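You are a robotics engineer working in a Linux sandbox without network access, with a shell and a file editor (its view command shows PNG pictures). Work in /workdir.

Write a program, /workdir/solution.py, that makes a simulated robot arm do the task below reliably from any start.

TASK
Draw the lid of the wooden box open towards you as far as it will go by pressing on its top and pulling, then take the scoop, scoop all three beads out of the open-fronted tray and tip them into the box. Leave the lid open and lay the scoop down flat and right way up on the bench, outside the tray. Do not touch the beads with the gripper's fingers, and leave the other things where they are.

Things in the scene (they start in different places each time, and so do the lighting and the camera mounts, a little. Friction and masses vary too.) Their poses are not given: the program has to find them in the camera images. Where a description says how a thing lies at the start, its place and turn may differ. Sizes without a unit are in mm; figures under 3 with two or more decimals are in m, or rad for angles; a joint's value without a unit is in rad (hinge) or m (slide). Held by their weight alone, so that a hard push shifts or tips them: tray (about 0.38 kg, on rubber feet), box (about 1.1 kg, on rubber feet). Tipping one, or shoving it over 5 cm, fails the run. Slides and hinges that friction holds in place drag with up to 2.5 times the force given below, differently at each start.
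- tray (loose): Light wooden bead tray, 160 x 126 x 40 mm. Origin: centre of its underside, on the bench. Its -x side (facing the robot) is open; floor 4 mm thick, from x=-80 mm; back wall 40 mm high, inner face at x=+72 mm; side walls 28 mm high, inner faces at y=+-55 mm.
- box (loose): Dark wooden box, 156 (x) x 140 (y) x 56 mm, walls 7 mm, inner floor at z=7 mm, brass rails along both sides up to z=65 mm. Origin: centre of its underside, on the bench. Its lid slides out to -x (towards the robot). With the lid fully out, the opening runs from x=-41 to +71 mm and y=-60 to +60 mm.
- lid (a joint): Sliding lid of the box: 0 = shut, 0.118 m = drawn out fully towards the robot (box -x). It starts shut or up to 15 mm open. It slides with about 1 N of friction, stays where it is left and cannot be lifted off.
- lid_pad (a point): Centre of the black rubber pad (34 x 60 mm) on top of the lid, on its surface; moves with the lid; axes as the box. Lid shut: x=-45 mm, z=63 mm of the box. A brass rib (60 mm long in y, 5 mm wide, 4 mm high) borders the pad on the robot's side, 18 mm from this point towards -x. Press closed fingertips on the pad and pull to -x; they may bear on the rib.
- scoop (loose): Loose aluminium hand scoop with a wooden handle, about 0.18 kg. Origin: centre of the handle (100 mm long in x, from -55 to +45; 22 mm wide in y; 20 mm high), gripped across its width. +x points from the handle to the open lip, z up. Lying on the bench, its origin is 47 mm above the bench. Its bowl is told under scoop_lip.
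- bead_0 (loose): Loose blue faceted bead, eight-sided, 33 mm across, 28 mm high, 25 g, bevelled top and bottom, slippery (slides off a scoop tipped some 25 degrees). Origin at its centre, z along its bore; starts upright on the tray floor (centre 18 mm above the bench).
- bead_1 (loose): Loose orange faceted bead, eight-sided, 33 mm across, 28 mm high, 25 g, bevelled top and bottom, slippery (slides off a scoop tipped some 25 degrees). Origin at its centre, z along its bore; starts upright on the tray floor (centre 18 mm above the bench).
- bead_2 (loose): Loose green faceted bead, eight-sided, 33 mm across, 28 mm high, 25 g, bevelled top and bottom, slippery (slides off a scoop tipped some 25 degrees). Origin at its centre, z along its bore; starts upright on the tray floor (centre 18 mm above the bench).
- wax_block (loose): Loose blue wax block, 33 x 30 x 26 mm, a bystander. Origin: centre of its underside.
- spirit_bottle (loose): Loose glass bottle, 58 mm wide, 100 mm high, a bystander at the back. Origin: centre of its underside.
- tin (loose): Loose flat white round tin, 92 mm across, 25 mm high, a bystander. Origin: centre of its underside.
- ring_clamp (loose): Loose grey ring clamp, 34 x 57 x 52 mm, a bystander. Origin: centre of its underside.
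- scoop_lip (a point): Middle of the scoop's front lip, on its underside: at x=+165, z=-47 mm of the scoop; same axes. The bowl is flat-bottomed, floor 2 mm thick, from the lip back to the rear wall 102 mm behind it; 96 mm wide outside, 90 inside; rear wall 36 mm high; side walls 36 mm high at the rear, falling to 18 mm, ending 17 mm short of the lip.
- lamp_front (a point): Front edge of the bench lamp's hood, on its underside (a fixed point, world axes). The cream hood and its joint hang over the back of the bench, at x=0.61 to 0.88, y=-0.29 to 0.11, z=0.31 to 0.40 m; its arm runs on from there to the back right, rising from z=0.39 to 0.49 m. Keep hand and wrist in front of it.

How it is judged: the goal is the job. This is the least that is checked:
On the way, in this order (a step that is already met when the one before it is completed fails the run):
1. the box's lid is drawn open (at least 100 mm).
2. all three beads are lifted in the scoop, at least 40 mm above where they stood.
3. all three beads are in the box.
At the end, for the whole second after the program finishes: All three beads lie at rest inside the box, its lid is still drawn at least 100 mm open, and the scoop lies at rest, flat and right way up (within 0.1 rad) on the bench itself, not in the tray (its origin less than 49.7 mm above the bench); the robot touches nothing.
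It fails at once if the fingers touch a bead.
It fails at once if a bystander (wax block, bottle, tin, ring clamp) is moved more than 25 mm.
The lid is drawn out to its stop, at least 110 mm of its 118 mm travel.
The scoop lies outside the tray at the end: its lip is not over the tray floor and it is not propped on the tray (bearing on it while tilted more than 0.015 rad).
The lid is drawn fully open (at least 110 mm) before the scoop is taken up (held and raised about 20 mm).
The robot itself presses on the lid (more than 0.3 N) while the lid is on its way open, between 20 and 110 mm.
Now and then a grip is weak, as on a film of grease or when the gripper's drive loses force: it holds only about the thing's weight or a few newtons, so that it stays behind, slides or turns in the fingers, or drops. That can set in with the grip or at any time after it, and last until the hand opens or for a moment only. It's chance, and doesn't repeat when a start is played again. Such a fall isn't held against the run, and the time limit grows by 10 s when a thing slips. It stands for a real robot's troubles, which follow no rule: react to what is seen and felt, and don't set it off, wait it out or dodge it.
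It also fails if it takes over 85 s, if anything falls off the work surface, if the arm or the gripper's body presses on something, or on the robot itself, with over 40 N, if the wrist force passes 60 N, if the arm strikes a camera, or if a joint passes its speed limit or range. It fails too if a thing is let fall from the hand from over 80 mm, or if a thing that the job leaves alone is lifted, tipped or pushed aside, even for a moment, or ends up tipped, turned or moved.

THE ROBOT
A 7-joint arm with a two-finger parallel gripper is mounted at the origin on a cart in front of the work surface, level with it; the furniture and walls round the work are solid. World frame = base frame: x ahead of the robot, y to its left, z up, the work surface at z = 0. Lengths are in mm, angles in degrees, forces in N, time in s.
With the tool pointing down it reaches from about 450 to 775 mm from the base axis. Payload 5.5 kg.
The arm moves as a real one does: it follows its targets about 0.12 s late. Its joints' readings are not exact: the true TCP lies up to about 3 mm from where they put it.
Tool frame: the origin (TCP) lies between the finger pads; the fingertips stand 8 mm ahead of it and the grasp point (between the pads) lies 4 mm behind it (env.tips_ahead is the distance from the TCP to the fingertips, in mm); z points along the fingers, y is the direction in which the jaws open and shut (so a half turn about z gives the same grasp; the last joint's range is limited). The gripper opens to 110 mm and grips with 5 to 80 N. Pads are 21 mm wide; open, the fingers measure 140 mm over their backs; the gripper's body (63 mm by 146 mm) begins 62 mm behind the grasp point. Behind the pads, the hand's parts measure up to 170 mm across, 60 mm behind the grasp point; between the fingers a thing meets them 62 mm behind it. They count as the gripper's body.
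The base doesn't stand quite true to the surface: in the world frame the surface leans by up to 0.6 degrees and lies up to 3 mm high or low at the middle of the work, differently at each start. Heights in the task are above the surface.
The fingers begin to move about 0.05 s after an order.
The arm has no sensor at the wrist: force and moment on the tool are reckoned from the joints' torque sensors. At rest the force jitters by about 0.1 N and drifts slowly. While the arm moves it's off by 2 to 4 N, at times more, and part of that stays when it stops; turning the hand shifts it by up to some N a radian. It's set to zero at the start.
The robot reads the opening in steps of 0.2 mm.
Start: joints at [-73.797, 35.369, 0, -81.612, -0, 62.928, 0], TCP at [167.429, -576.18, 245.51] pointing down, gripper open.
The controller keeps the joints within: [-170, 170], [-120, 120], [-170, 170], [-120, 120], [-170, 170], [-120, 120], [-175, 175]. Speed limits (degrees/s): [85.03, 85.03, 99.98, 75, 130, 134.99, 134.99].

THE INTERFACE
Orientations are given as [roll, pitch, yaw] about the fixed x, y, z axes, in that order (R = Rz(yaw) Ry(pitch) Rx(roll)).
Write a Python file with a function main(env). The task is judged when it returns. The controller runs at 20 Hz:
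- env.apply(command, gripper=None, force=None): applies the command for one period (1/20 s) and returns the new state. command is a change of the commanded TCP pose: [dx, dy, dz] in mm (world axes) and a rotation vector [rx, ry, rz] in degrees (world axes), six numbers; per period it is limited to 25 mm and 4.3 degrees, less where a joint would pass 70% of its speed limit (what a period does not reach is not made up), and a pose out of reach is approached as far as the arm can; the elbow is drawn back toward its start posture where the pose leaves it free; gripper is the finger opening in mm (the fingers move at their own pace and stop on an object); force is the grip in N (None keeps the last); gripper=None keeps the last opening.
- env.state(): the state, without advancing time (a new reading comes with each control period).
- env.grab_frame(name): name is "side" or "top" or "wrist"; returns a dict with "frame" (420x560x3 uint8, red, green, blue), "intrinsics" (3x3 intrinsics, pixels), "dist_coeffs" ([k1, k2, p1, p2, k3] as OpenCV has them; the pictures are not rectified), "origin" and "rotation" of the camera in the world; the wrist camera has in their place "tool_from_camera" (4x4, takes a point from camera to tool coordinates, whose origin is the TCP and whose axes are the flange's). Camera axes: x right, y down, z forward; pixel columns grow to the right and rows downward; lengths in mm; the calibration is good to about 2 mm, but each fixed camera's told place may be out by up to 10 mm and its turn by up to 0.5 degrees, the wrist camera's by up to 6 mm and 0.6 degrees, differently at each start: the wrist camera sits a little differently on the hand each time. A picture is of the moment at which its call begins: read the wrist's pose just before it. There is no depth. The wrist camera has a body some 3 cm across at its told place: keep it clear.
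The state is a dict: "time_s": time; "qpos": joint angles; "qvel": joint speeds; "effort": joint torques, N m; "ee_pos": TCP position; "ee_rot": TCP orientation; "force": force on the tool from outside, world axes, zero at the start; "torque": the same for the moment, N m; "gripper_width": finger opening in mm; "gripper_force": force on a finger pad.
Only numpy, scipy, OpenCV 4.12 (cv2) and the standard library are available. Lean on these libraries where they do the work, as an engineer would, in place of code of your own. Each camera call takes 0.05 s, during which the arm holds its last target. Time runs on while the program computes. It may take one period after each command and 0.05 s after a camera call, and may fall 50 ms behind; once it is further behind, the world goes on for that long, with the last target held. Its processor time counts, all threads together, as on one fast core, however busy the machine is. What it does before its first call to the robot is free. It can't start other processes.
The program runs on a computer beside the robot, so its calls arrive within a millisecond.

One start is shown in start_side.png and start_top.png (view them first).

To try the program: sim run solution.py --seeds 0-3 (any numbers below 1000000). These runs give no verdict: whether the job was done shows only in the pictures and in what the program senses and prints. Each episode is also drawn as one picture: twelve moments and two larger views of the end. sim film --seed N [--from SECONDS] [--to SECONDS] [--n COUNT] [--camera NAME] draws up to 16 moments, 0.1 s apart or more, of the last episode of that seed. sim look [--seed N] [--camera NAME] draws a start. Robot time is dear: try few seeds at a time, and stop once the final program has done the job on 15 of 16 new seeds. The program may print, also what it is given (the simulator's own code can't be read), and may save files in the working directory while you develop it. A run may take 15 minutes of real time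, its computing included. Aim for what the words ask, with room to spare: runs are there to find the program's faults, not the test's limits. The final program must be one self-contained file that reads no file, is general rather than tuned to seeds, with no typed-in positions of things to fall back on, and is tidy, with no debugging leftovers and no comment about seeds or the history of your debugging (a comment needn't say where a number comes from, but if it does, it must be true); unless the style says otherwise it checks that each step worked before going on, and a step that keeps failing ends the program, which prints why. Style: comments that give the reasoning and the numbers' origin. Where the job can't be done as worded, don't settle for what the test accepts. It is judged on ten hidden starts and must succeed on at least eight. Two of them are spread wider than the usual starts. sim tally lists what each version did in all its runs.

View /workdir/start_side.png

View /workdir/start_top.png

```bash
cd /workdir; ls -la; sim --help; nproc; python3 -c "import cv2,scipy,numpy;print(cv2.__version__,scipy.__version__,numpy.__version__)"
```

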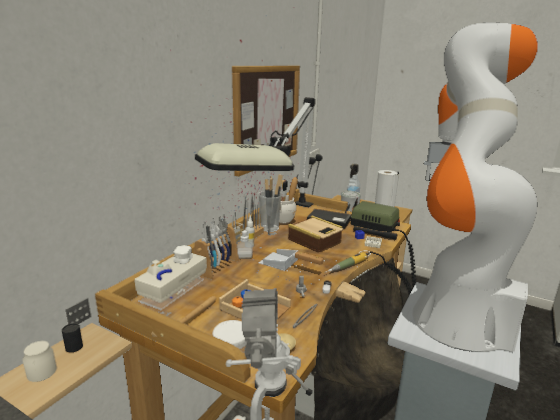

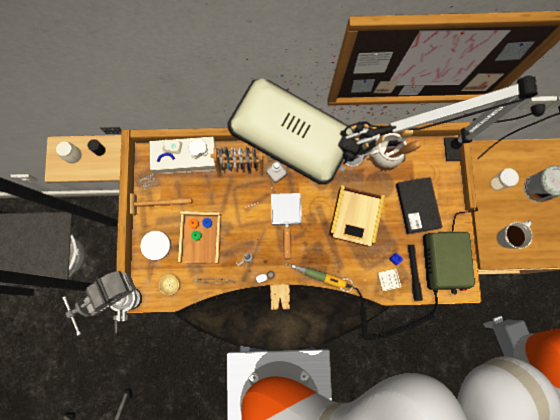

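```text
total 624
drwxr-xr-x  3 agent agent   4096 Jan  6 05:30 .
drwxr-xr-x 23 root  root    4096 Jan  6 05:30 ..
drwxr-xr-x  2 agent agent   4096 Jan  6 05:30 pics
-rw-r--r--  1 agent agent 275940 Jan  1  1970 start_side.png
-rw-r--r--  1 agent agent 347396 Jan  1  1970 start_top.png
usage: sim [-h] {run,look,film,tally} ...

positional arguments:
  {run,look,film,tally}

options:
  -h, --help            show this help message and exit
4
4.12.0 1.16.1 2.3.5
```

```bash
cd /workdir; for c in run look film tally; do sim $c --help; done; for s in 1 2 3 4 5 6; do sim look --seed $s --camera top; done; ls pics
```

```text
usage: sim run [-h] [--seeds SEEDS] [--film] program

positional arguments:
  program

options:
  -h, --help     show this help message and exit
  --seeds SEEDS
  --film
usage: sim look [-h] [--seed SEED] [--camera CAMERA]

options:
  -h, --help       show this help message and exit
  --seed SEED
  --camera CAMERA
usage: sim film [-h] [--seed SEED] [--from START] [--to STOP] [--n N]
                [--camera CAMERA]

options:
  -h, --help       show this help message and exit
  --seed SEED
  --from START
  --to STOP
  --n N
  --camera CAMERA
usage: sim tally [-h] [program]

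positional arguments:
  program

options:
  -h, --help  show this help message and exit
picture: /workdir/pics/look_1.png
picture: /workdir/pics/look_2.png
picture: /workdir/pics/look_3.png
picture: /workdir/pics/look_4.png
picture: /workdir/pics/look_5.png
picture: /workdir/pics/look_6.png
look_1.png
look_2.png
look_3.png
look_4.png
look_5.png
look_6.png
```

```bash
cd /workdir; python3 -c "
import cv2,numpy as np
I=[cv2.imread(f'pics/look_{i}.png') for i in range(1,7)]
print(I[0].shape)
I=[cv2.resize(i[90:340,100:500],None,fx=2,fy=2,interpolation=cv2.INTER_CUBIC) for i in I]
cv2.imwrite('m.png',np.vstack([np.hstack(I[i:i+2]) for i in (0,2,4)]))"; sim look --seed 1 --camera wrist
```

View /workdir/m.png

```text
(420, 560, 3)
picture: /workdir/pics/look_7.png
```

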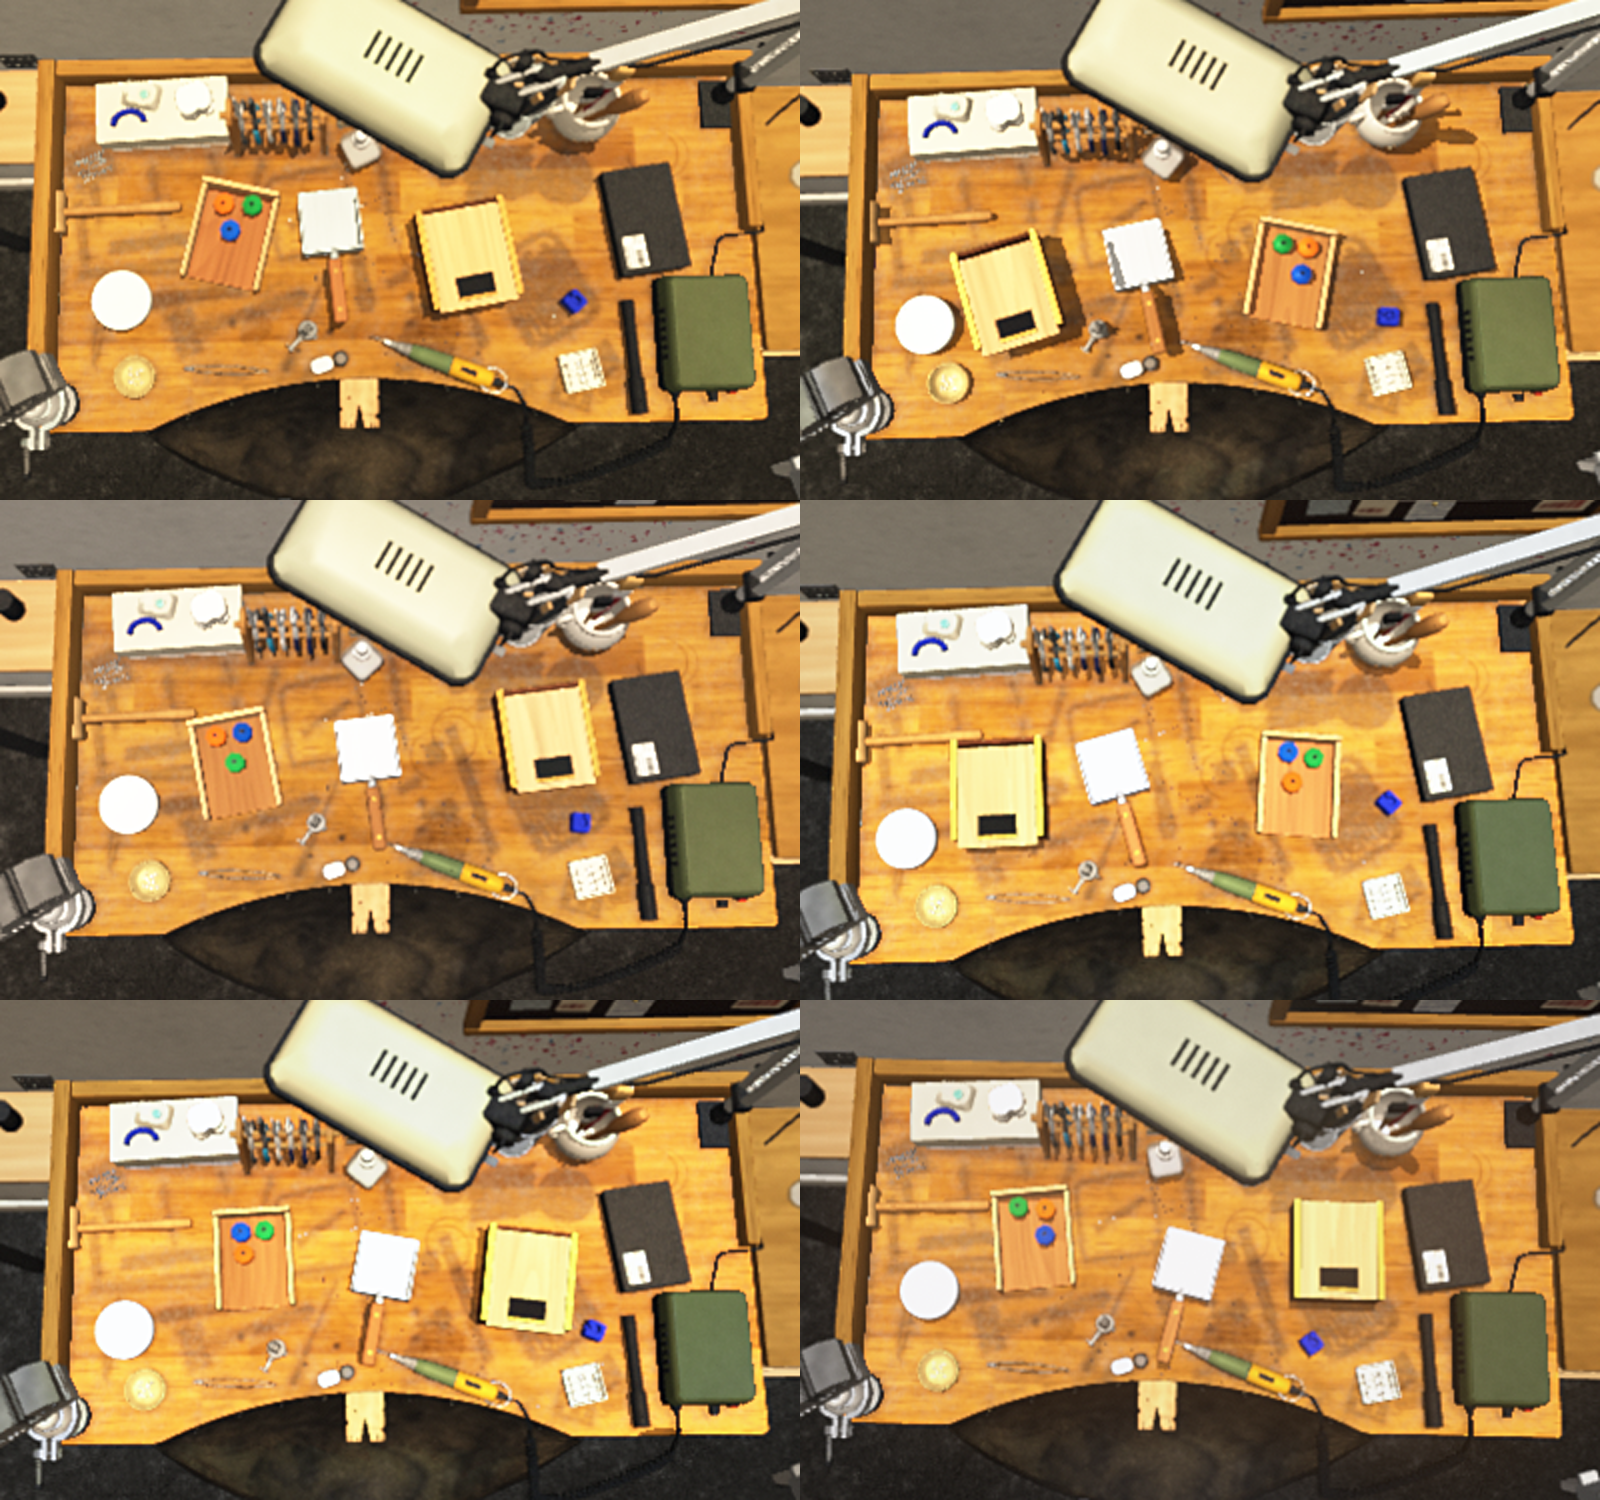

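```bash
cd /workdir; mkdir -p d; cat > p0.py <<'E'
import numpy as np, cv2, pickle
np.set_printoptions(precision=3,suppress=True)
def main(env):
    print(env.state(), env.tips_ahead, [a for a in dir(env) if a[0]!='_'])
    for n in ('top','side','wrist'):
        f=env.grab_frame(n)
        print(n,{k:v for k,v in f.items() if k!='frame'})
        cv2.imwrite(f'd/p0_{n}.png',f['frame'][...,::-1])
E
sim run p0.py --seeds 1
```

View /workdir/pics/look_7.png

```text
seed 1: ran (1.45 s)
  peaks (forces smoothed over 0.04 s; joint_speed as a share of its limit): {'wrist_N': 0.07, 'joint_speed': 0.0}
  printed:
    {'time_s': 0.0, 'qpos': array([-73.797,  35.369,   0.   , -81.612,   0.   ,  62.928,  -0.   ]), 'qvel': array([-0.037,  0.003,  0.051,  0.035,  0.035,  0.027,  0.019]), 'effort': array([  0.479, -60.141,  -0.245,  24.733,  -0.593,   0.018,   0.023]), 'ee_pos': array([ 167.43 , -576.177,  245.507]), 'ee_rot': array([180.   ,   0.091, 106.203]), 'force': array([0., 0., 0.]), 'torque': array([ 0.004, -0.01 ,  0.003]), 'gripper_force': 0.0, 'gripper_width': 110.594} 8.0 ['Unreachable', 'apply', 'grab_frame', 'state', 'tips_ahead']
    top {'intrinsics': array([[463.961,   0.   , 278.874],
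           [  0.   , 463.961, 210.037],
           [  0.   ,   0.   ,   1.   ]]), 'dist_coeffs': array([0.023, 0.   , 0.   , 0.   , 0.   ]), 'origin': array([ 341.09 ,    6.189, 1479.287]), 'rotation': array([-171.332,   -0.101,  -91.084])}
    side {'intrinsics': array([[402.364,   0.   , 284.249],
           [  0.   , 402.364, 209.677],
           [  0.   ,   0.   ,   1.   ]]), 'dist_coeffs': array([0.021, 0.   , 0.   , 0.   , 0.   ]), 'origin': array([ -42.592, 1065.235,  702.651]), 'rotation': array([-112.89 ,   -0.116, -151.445])}
    wrist {'intrinsics': array([[342.748,   0.   , 281.064],
           [  0.   , 342.748, 209.282],
           [  0.   ,   0.   ,   1.   ]]), 'dist_coeffs': array([-0.019,  0.   ,  0.   ,  0.   ,  0.   ]), 'tool_from_camera': array([[   0.001,    0.952,    0.307,  -79.308],
           [  -1.   ,    0.   ,    0.001,  -14.043],
           [   0.001,   -0.307,    0.952, -129.089],
           [   0.   ,    0.   ,    0.   ,    1.   ]])}
1 run
```

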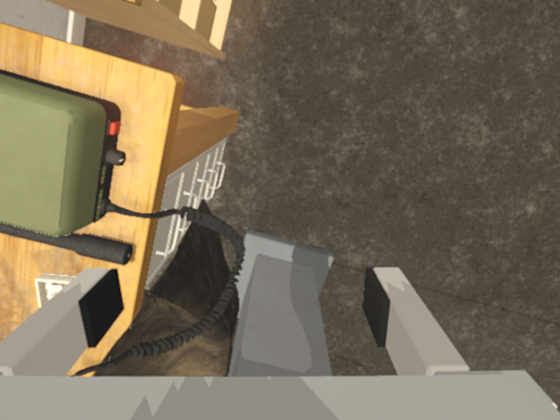

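```bash
cd /workdir; cat > p1.py <<'E'
import numpy as np, cv2, pickle, time
from scipy.spatial.transform import Rotation as Rot, Slerp
np.set_printoptions(precision=2,suppress=True)
def eul(a): return Rot.from_euler('xyz',a,degrees=True)
def tool(yaw,lean): return Rot.from_euler('ZY',[yaw,lean],degrees=True)*eul([180,0,180])
def main(env):
    s=env.state(); P=s['ee_pos'].copy(); R=eul(s['ee_rot']); D=[]
    def move(p,r,T,g=None):
        nonlocal P,R
        p0,r0=P.copy(),R; rv=(r*r0.inv()).as_rotvec(); n=int(T*20)
        for i in range(1,n+1):
            u=i/n; u=u*u*(3-2*u)
            pn=p0+(np.array(p)-p0)*u; rn=Rot.from_rotvec(rv*u)*r0
            env.apply(np.r_[pn-P,(rn*R.inv()).as_rotvec(degrees=True)],gripper=g); P,R=pn,rn
        for i in range(8):
            s=env.apply(np.zeros(6))
        print(s['time_s'],s['ee_pos']-P,(eul(s['ee_rot'])*R.inv()).as_rotvec(degrees=True),s['qpos'],s['force'],s['gripper_width'])
    def snap(n):
        s=env.state(); f=env.grab_frame(n); f['state']=s; f['name']=n; D.append(f)
    snap('top');snap('side');snap('wrist')
    move([520,-250,160],tool(0,-18),2.5); snap('wrist')
    move([520,0,160],tool(0,-15),1.5); snap('wrist')
    move([520,250,160],tool(0,-18),1.5); snap('wrist')
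    move([520,250,160],tool(0,-18),1.,0); snap('wrist'); snap('side'); snap('top')
    pickle.dump(D,open('d/p1_%d.pkl'%int(D[0]['origin'][0]*100),'wb'))
E
sim run p1.py --seeds 1-4; ls d; python3 -c "
import cv2,numpy as np,pickle,glob
F=sorted(glob.glob('d/p1_*.pkl'))
cv2.imwrite('m.png',np.vstack([np.hstack([f['frame'][...,::-1] for f in pickle.load(open(n,'rb'))[3:6]]) for n in F]))"
```

View /workdir/m.png

```text
seed 1: ran (9.85 s)
  peaks (forces smoothed over 0.04 s; joint_speed as a share of its limit): {'wrist_N': 1.35, 'joint_speed': 0.48}
  printed:
    3.05 [-0.  0.  0.] [ 0. -0. -0.] [ -43.99   34.03   18.35 -103.94   -2.69   27.69  -27.82] [-0.49  6.72  0.6 ] 110.594
    5.0 [-0. -0. -0.] [-0. -0.  0.] [  -3.95   27.35    4.81 -112.89   -5.27   24.92    4.52] [0.65 5.92 1.7 ] 110.594
    6.95 [ 0.   -0.01  0.  ] [-0. -0.  0.] [  35.21   32.94   -6.88 -103.94  -10.98   28.07   38.95] [1.54 6.63 1.55] 110.594
    8.4 [ 0.   -0.01  0.  ] [-0. -0. -0.] [  35.6    32.97   -7.38 -103.94  -10.41   28.03   38.49] [1.58 6.47 1.92] 0.484
seed 2: ran (9.85 s)
  peaks (forces smoothed over 0.04 s; joint_speed as a share of its limit): {'wrist_N': 1.35, 'joint_speed': 0.48}
  printed:
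    3.05 [-0.01 -0.    0.  ] [ 0. -0. -0.] [ -43.99   34.03   18.34 -103.94   -2.67   27.69  -27.83] [-0.11  0.92  1.04] 110.594
    5.0 [0.   0.01 0.01] [ 0. -0.  0.] [  -4.23   27.36    5.16 -112.89   -5.65   24.93    4.85] [0.88 0.82 0.18] 110.594
    6.95 [-0.01 -0.01  0.  ] [-0. -0. -0.] [  35.     32.93   -6.6  -103.94  -11.29   28.09   39.21] [-0.21  1.17 -0.31] 110.594
    8.4 [-0.01  0.   -0.  ] [-0. -0.  0.] [  35.45   32.96   -7.19 -103.94  -10.62   28.04   38.66] [-0.33  1.28 -0.11] 0.484
seed 3: ran (9.85 s)
  peaks (forces smoothed over 0.04 s; joint_speed as a share of its limit): {'wrist_N': 1.34, 'joint_speed': 0.48}
  printed:
    3.05 [-0.01 -0.01  0.  ] [-0. -0. -0.] [ -44.07   34.04   18.45 -103.94   -2.82   27.69  -27.72] [-2.32 -1.62 -1.88] 110.594
    5.0 [ 0. -0.  0.] [-0. -0.  0.] [  -3.98   27.36    4.84 -112.89   -5.31   24.92    4.55] [-2.99  0.21 -1.68] 110.594
    6.95 [-0.01  0.   -0.  ] [-0.  0.  0.] [  35.02   32.93   -6.63 -103.94  -11.26   28.09   39.18] [-2.18 -0.11 -0.44] 110.594
    8.4 [-0.  0.  0.] [-0. -0.  0.] [  35.46   32.96   -7.2  -103.94  -10.61   28.04   38.65] [-2.05 -0.3  -0.31] 0.484
seed 4: ran (9.85 s)
  peaks (forces smoothed over 0.04 s; joint_speed as a share of its limit): {'wrist_N': 1.36, 'joint_speed': 0.48}
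  printed:
    3.05 [-0.01  0.   -0.01] [ 0.  0. -0.] [ -43.99   34.03   18.34 -103.94   -2.68   27.69  -27.83] [ 3.44 -0.08  0.85] 110.594
    5.0 [-0.01  0.03  0.  ] [ 0. -0.  0.] [  -3.97   27.35    4.83 -112.89   -5.29   24.92    4.54] [ 5.04 -0.99  0.46] 110.594
    6.95 [-0.01 -0.   -0.01] [-0.  0. -0.] [  35.16   32.94   -6.8  -103.94  -11.06   28.07   39.02] [ 5.79 -2.2   0.75] 110.594
    8.4 [-0.01 -0.   -0.  ] [-0.  0. -0.] [  35.56   32.96   -7.32 -103.94  -10.47   28.03   38.54] [ 5.86 -1.95  0.65] 0.484
seed 1 drawn, picture: /workdir/pics/film_5_1.png
seed 2 drawn, picture: /workdir/pics/film_5_2.png
seed 3 drawn, picture: /workdir/pics/film_5_3.png
seed 4 drawn, picture: /workdir/pics/film_5_4.png
4 run
p0_side.png
p0_top.png
p0_wrist.png
p1_31597.pkl
p1_31849.pkl
p1_34051.pkl
p1_34109.pkl
```

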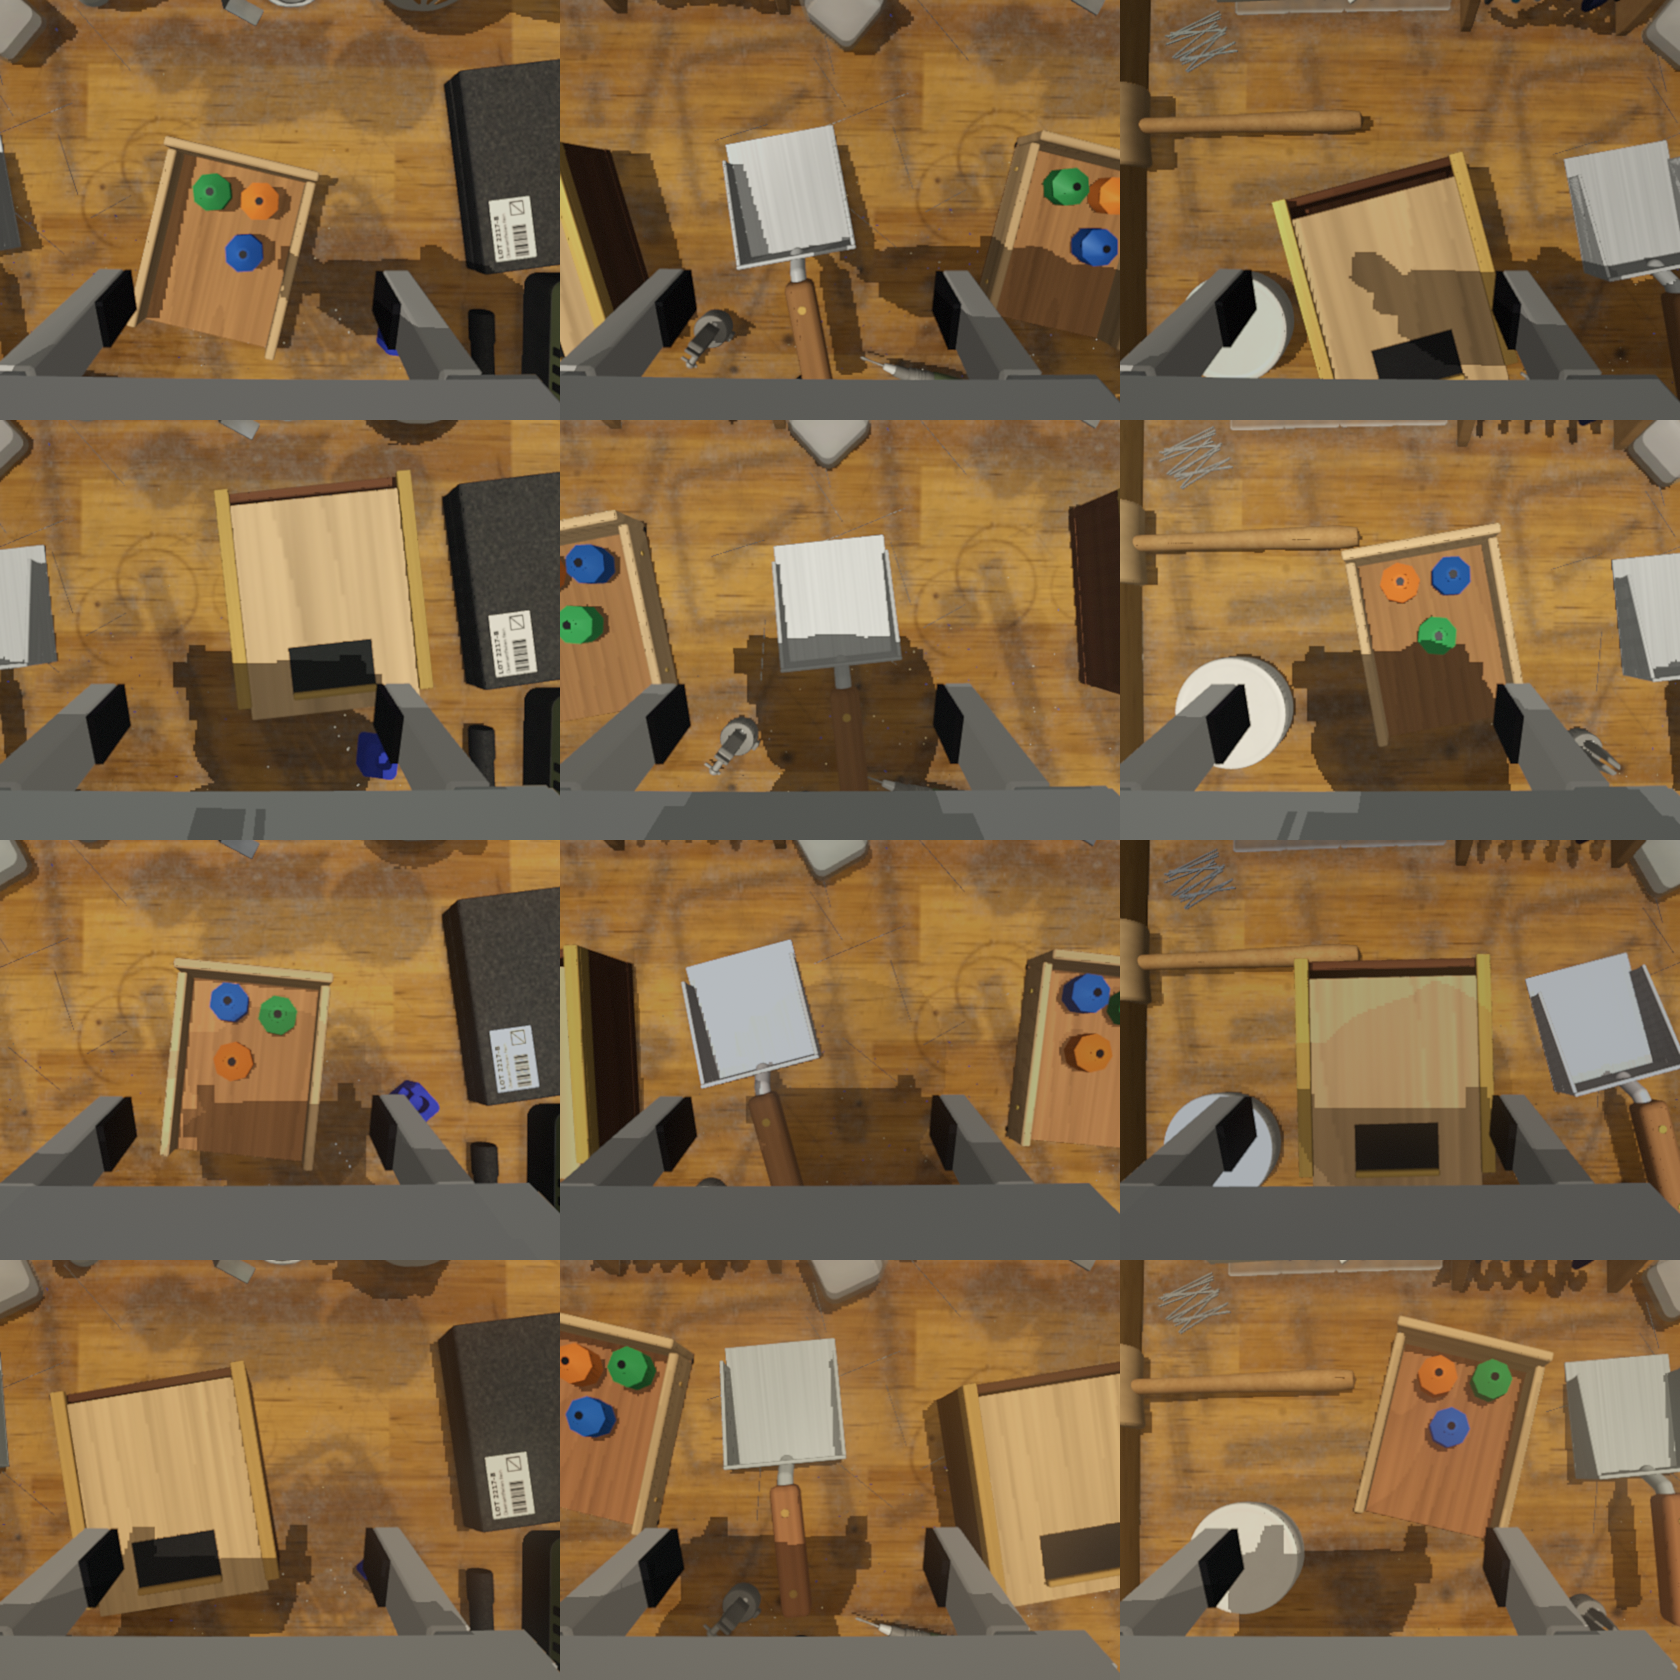

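```bash
cd /workdir; cat > v0.py <<'E'
import cv2,numpy as np,pickle,glob
from scipy.spatial.transform import Rotation as Rot
np.set_printoptions(precision=3,suppress=True)
F=sorted(glob.glob('d/p1_*.pkl'))
DD=[pickle.load(open(n,'rb')) for n in F]
for D in DD:
    T=D[3]['tool_from_camera'];print(T[:3,3],Rot.from_matrix(T[:3,:3]).as_euler('xyz',degrees=True),D[3]['intrinsics'].ravel()[[0,2,5]],D[0]['origin'],D[0]['rotation'])
def rect(f,z,x0,x1,y0,y1,s):
    R=Rot.from_euler('xyz',f['rotation'],degrees=True).as_matrix()
    X,Y=np.meshgrid(np.arange(x1,x0,-s),np.arange(y1,y0,-s),indexing='ij')
    P=(np.stack([X,Y,0*X+z],-1).reshape(-1,3)-f['origin'])@R
    uv=cv2.projectPoints(P,np.zeros(3),np.zeros(3),f['intrinsics'],f['dist_coeffs'])[0].reshape(X.shape+(2,)).astype('f4')
    I=cv2.remap(f['frame'][...,::-1],uv,None,cv2.INTER_CUBIC)
    for x in range(x0,x1,100): cv2.line(I,(0,int((x1-x)/s)),(2000,int((x1-x)/s)),(255,255,0));cv2.putText(I,str(x),(0,int((x1-x)/s)),0,.5,(0,0,255),2)
    for y in range(y0,y1,100): cv2.line(I,(int((y1-y)/s),0),(int((y1-y)/s),2000),(255,255,0));cv2.putText(I,str(y),(int((y1-y)/s),15),0,.5,(0,0,255),2)
    return I
cv2.imwrite('m.png',np.vstack([rect(DD[3][0],30,300,900,-600,600,1.),rect(DD[3][0],340,400,1000,-600,600,1.)]))
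z=lambda I:cv2.resize(I[...,::-1],None,fx=3,fy=3,interpolation=cv2.INTER_CUBIC)
cv2.imwrite('m2.png',np.vstack([np.hstack([z(DD[3][3]['frame'][90:390,40:300]),z(DD[3][4]['frame'][70:370,60:320])]),np.hstack([z(DD[2][5]['frame'][90:390,160:420]),z(DD[3][6]['frame'][70:370,160:420])])]))
E
python3 v0.py
```

View /workdir/m.png

View /workdir/m2.png

View /workdir/pics/film_5_1.png

```text
[ -79.308  -14.038 -129.086] [-17.9    -0.038 -89.958] [342.748 281.064 209.282] [ 315.97   -14.537 1509.814] [-169.551    0.922  -91.697]
[ -79.308  -14.043 -129.089] [-17.9    -0.038 -89.958] [342.748 281.064 209.282] [ 318.495   -8.561 1500.241] [-169.892    0.32   -90.696]
[ -79.307  -14.043 -129.089] [-17.9    -0.038 -89.958] [342.748 281.064 209.282] [ 340.517    5.606 1476.69 ] [-169.693   -0.263  -92.012]
[ -79.308  -14.043 -129.089] [-17.9    -0.038 -89.958] [342.748 281.064 209.282] [ 341.09     6.189 1479.287] [-171.332   -0.101  -91.084]
```

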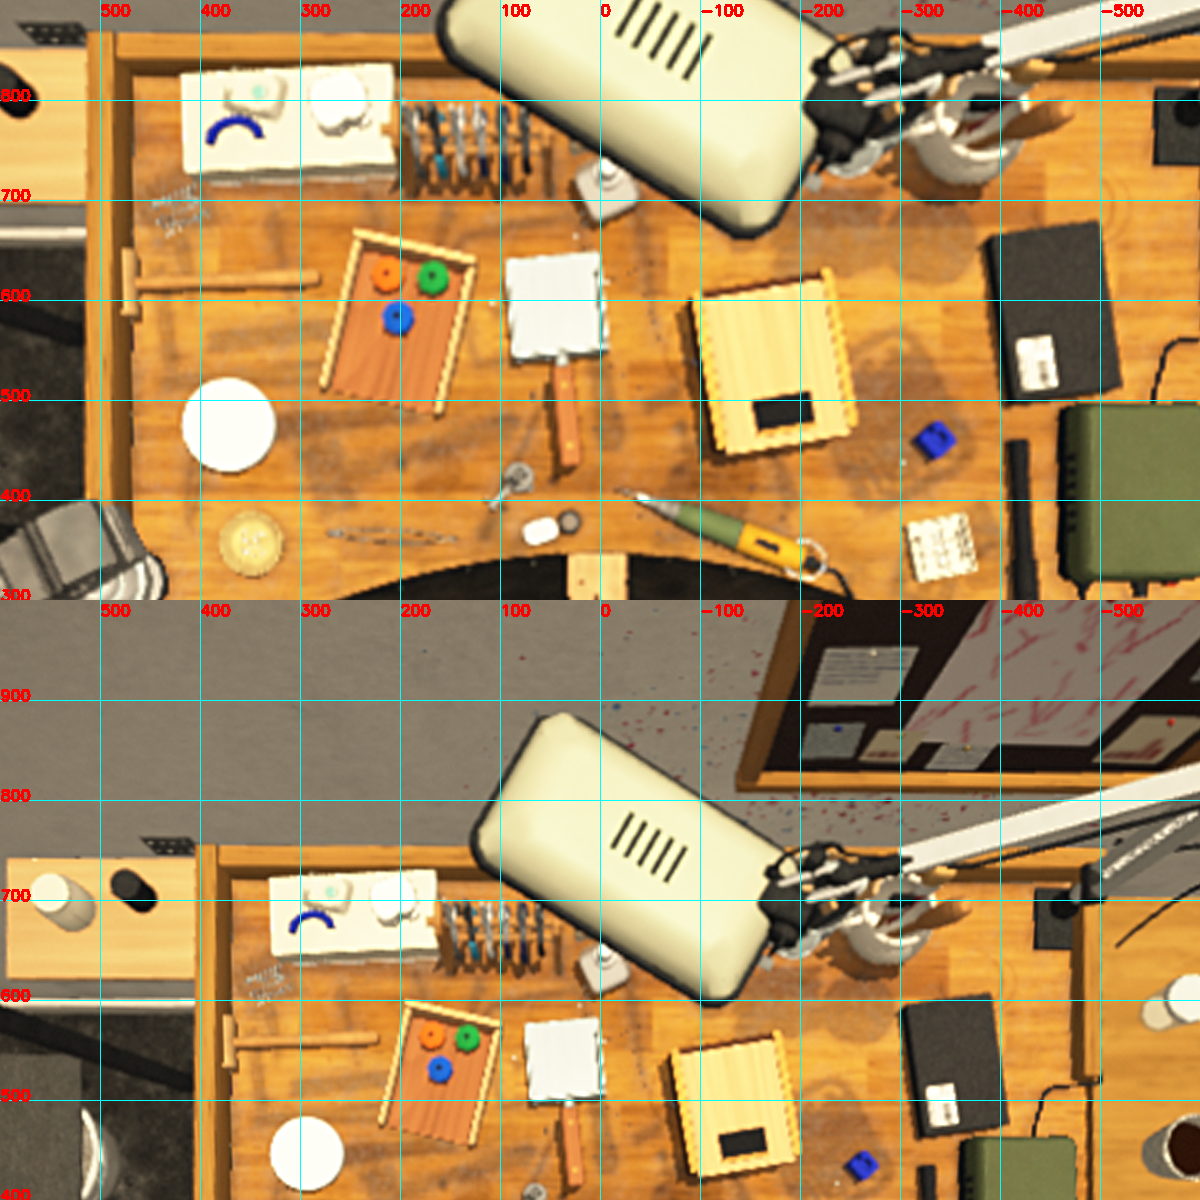

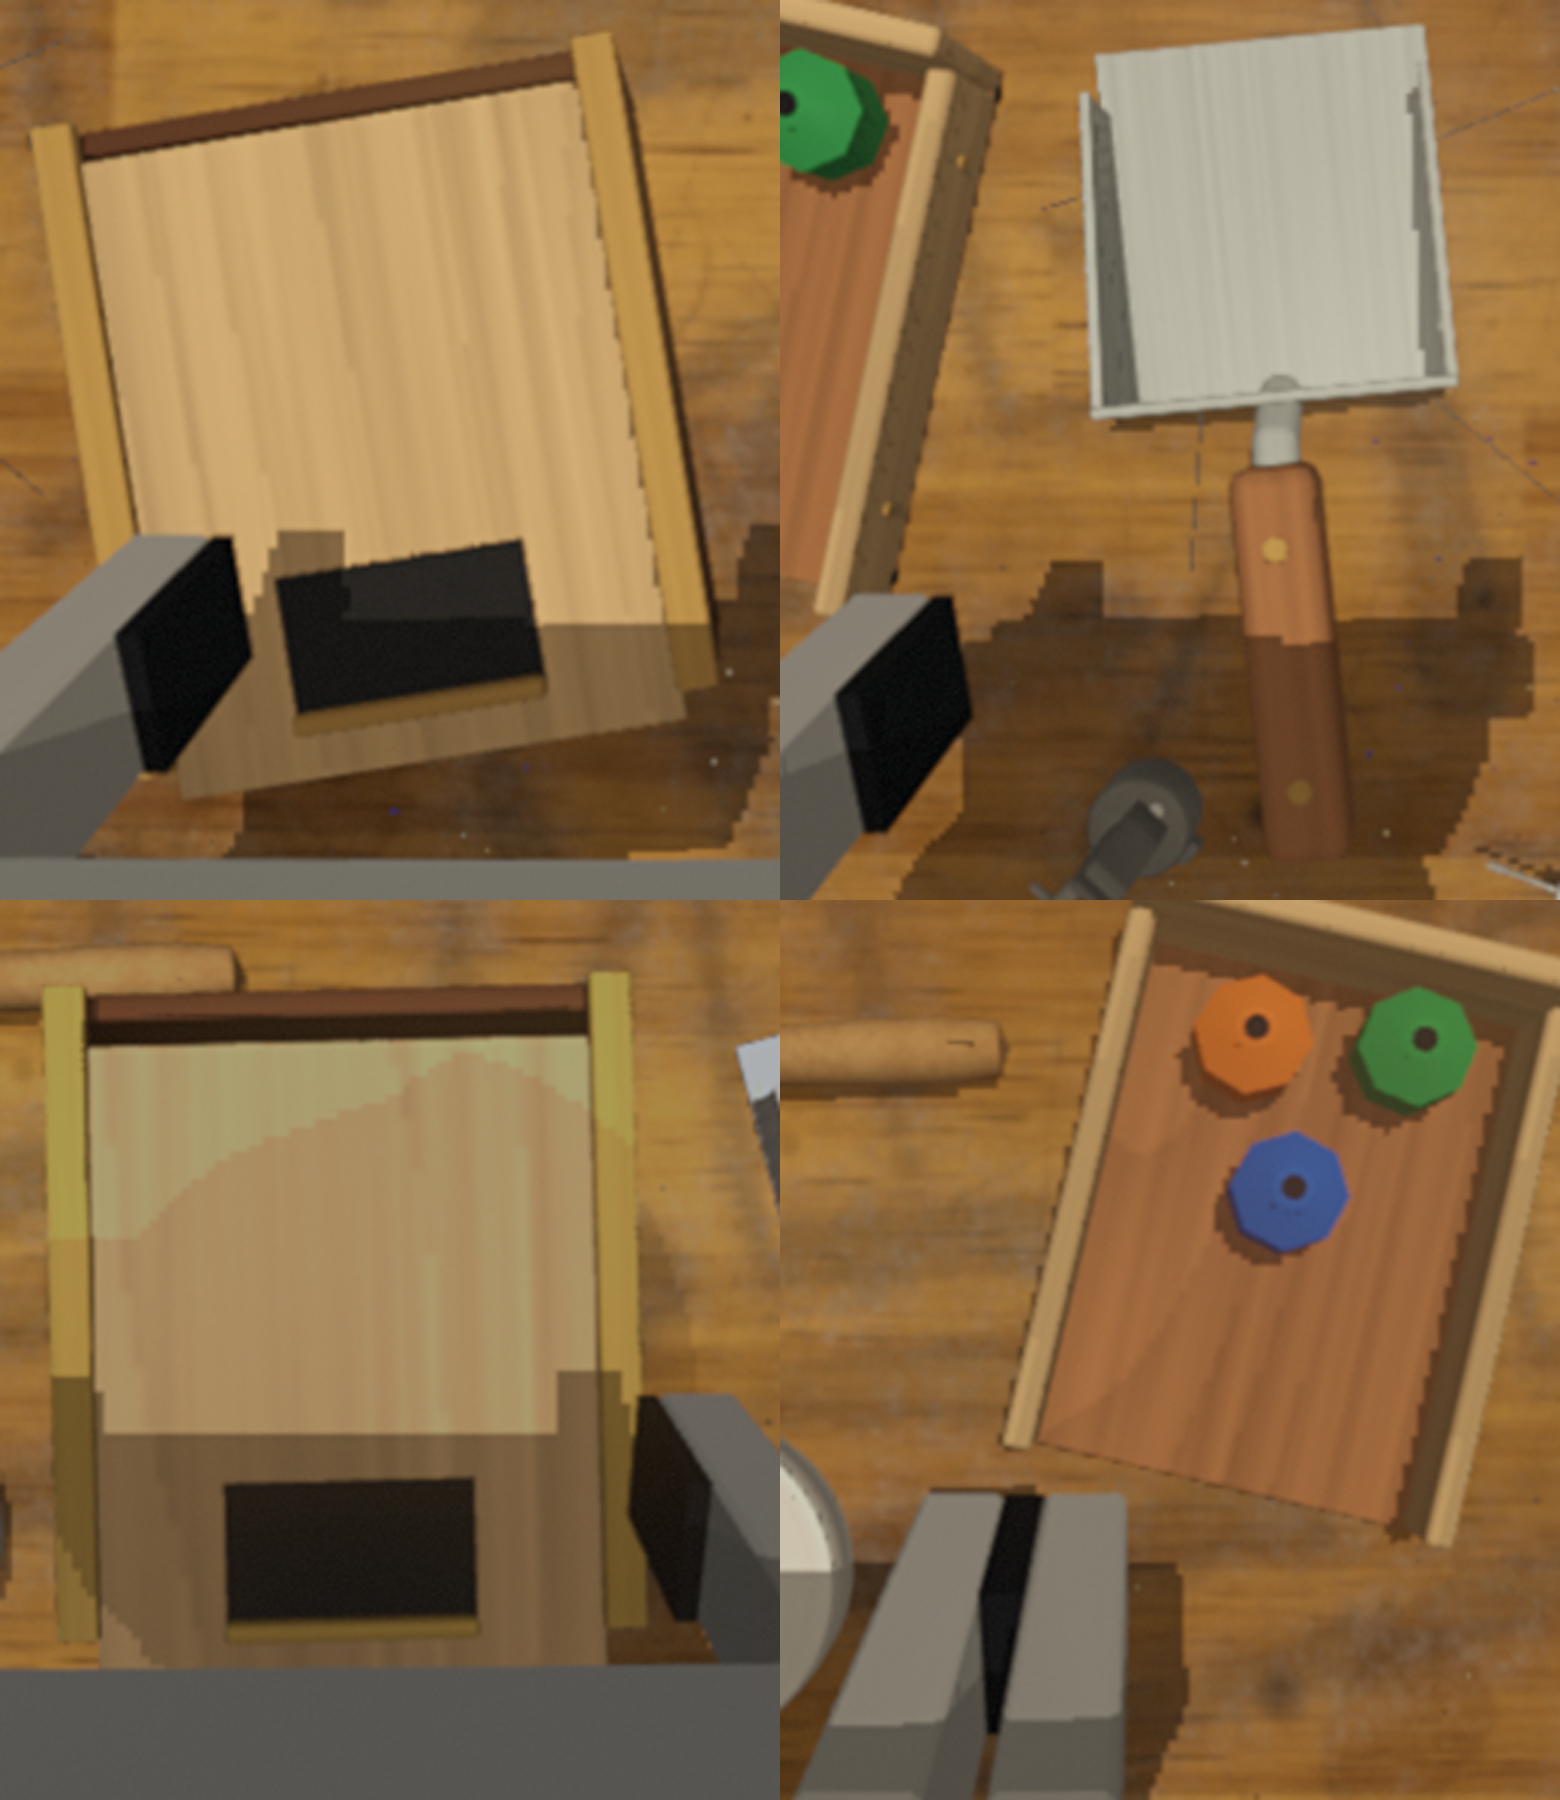

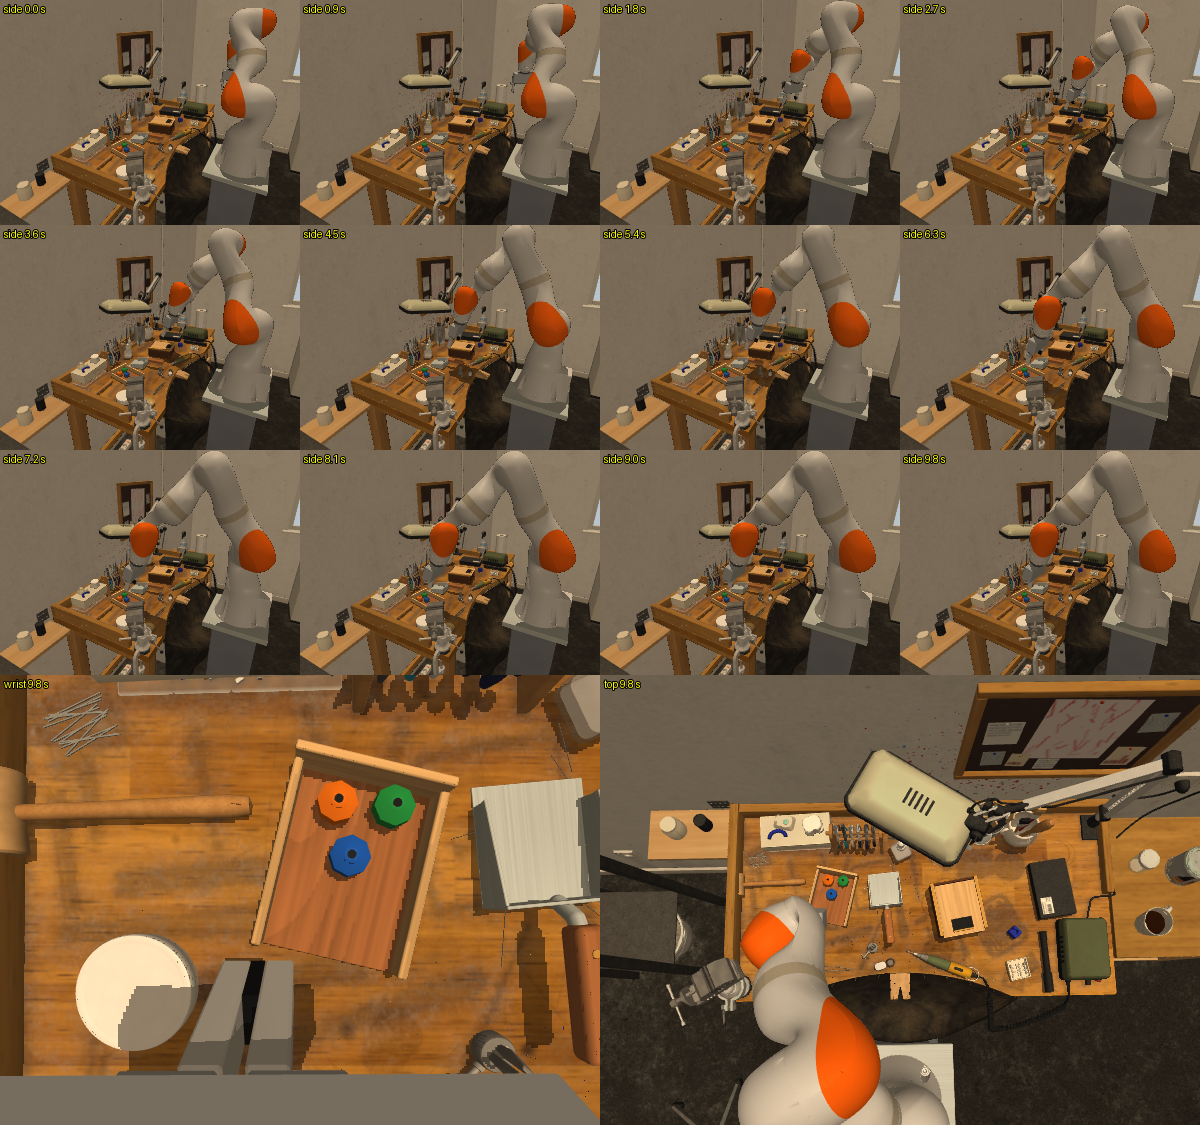

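```bash
cd /workdir; mkdir -p looks; for s in $(seq 10 57); do f=$(sim look --seed $s --camera top | sed 's/picture: //'); mv $f looks/$s.png; done
cat > v1.py <<'E'
import cv2,numpy as np,pickle,glob
from scipy.spatial.transform import Rotation as Rot
f=pickle.load(open('d/p1_34109.pkl','rb'))[0]
ref=f['frame'][...,::-1]
sift=cv2.SIFT_create(); m=np.zeros(ref.shape[:2],'u1'); m[125:320,115:490]=255
k0,d0=sift.detectAndCompute(ref,m)
R=Rot.from_euler('xyz',f['rotation'],degrees=True).as_matrix()
X,Y=np.meshgrid(np.arange(720,380,-2.),np.arange(420,-420,-2.),indexing='ij')
P=(np.stack([X,Y,0*X+30],-1).reshape(-1,3)-f['origin'])@R
uv=cv2.projectPoints(P,np.zeros(3),np.zeros(3),f['intrinsics'],f['dist_coeffs'])[0].reshape(X.shape+(2,)).astype('f4')
out=[];FR=[]
for s in range(10,58):
    I=cv2.imread(f'looks/{s}.png'); k,d=sift.detectAndCompute(I,None)
    M=[a for a,b in cv2.BFMatcher().knnMatch(d0,d,2) if a.distance<.75*b.distance]
    H,_=cv2.findHomography(np.float32([k[a.trainIdx].pt for a in M]),np.float32([k0[a.queryIdx].pt for a in M]),cv2.RANSAC,1.5)
    W=cv2.warpPerspective(I,H,(560,420),flags=cv2.INTER_CUBIC); g=dict(f);g['frame']=W[...,::-1].copy();FR.append(g)
    J=cv2.remap(W,uv,None,cv2.INTER_LINEAR);cv2.putText(J,str(s),(0,15),0,.5,(0,0,255),2); out.append(J)
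pickle.dump(FR,open('d/tops.pkl','wb'))
cv2.imwrite('m.png',np.vstack([np.hstack(out[i:i+4]) for i in range(0,48,4)]))
E
python3 v1.py
```

View /workdir/m.png

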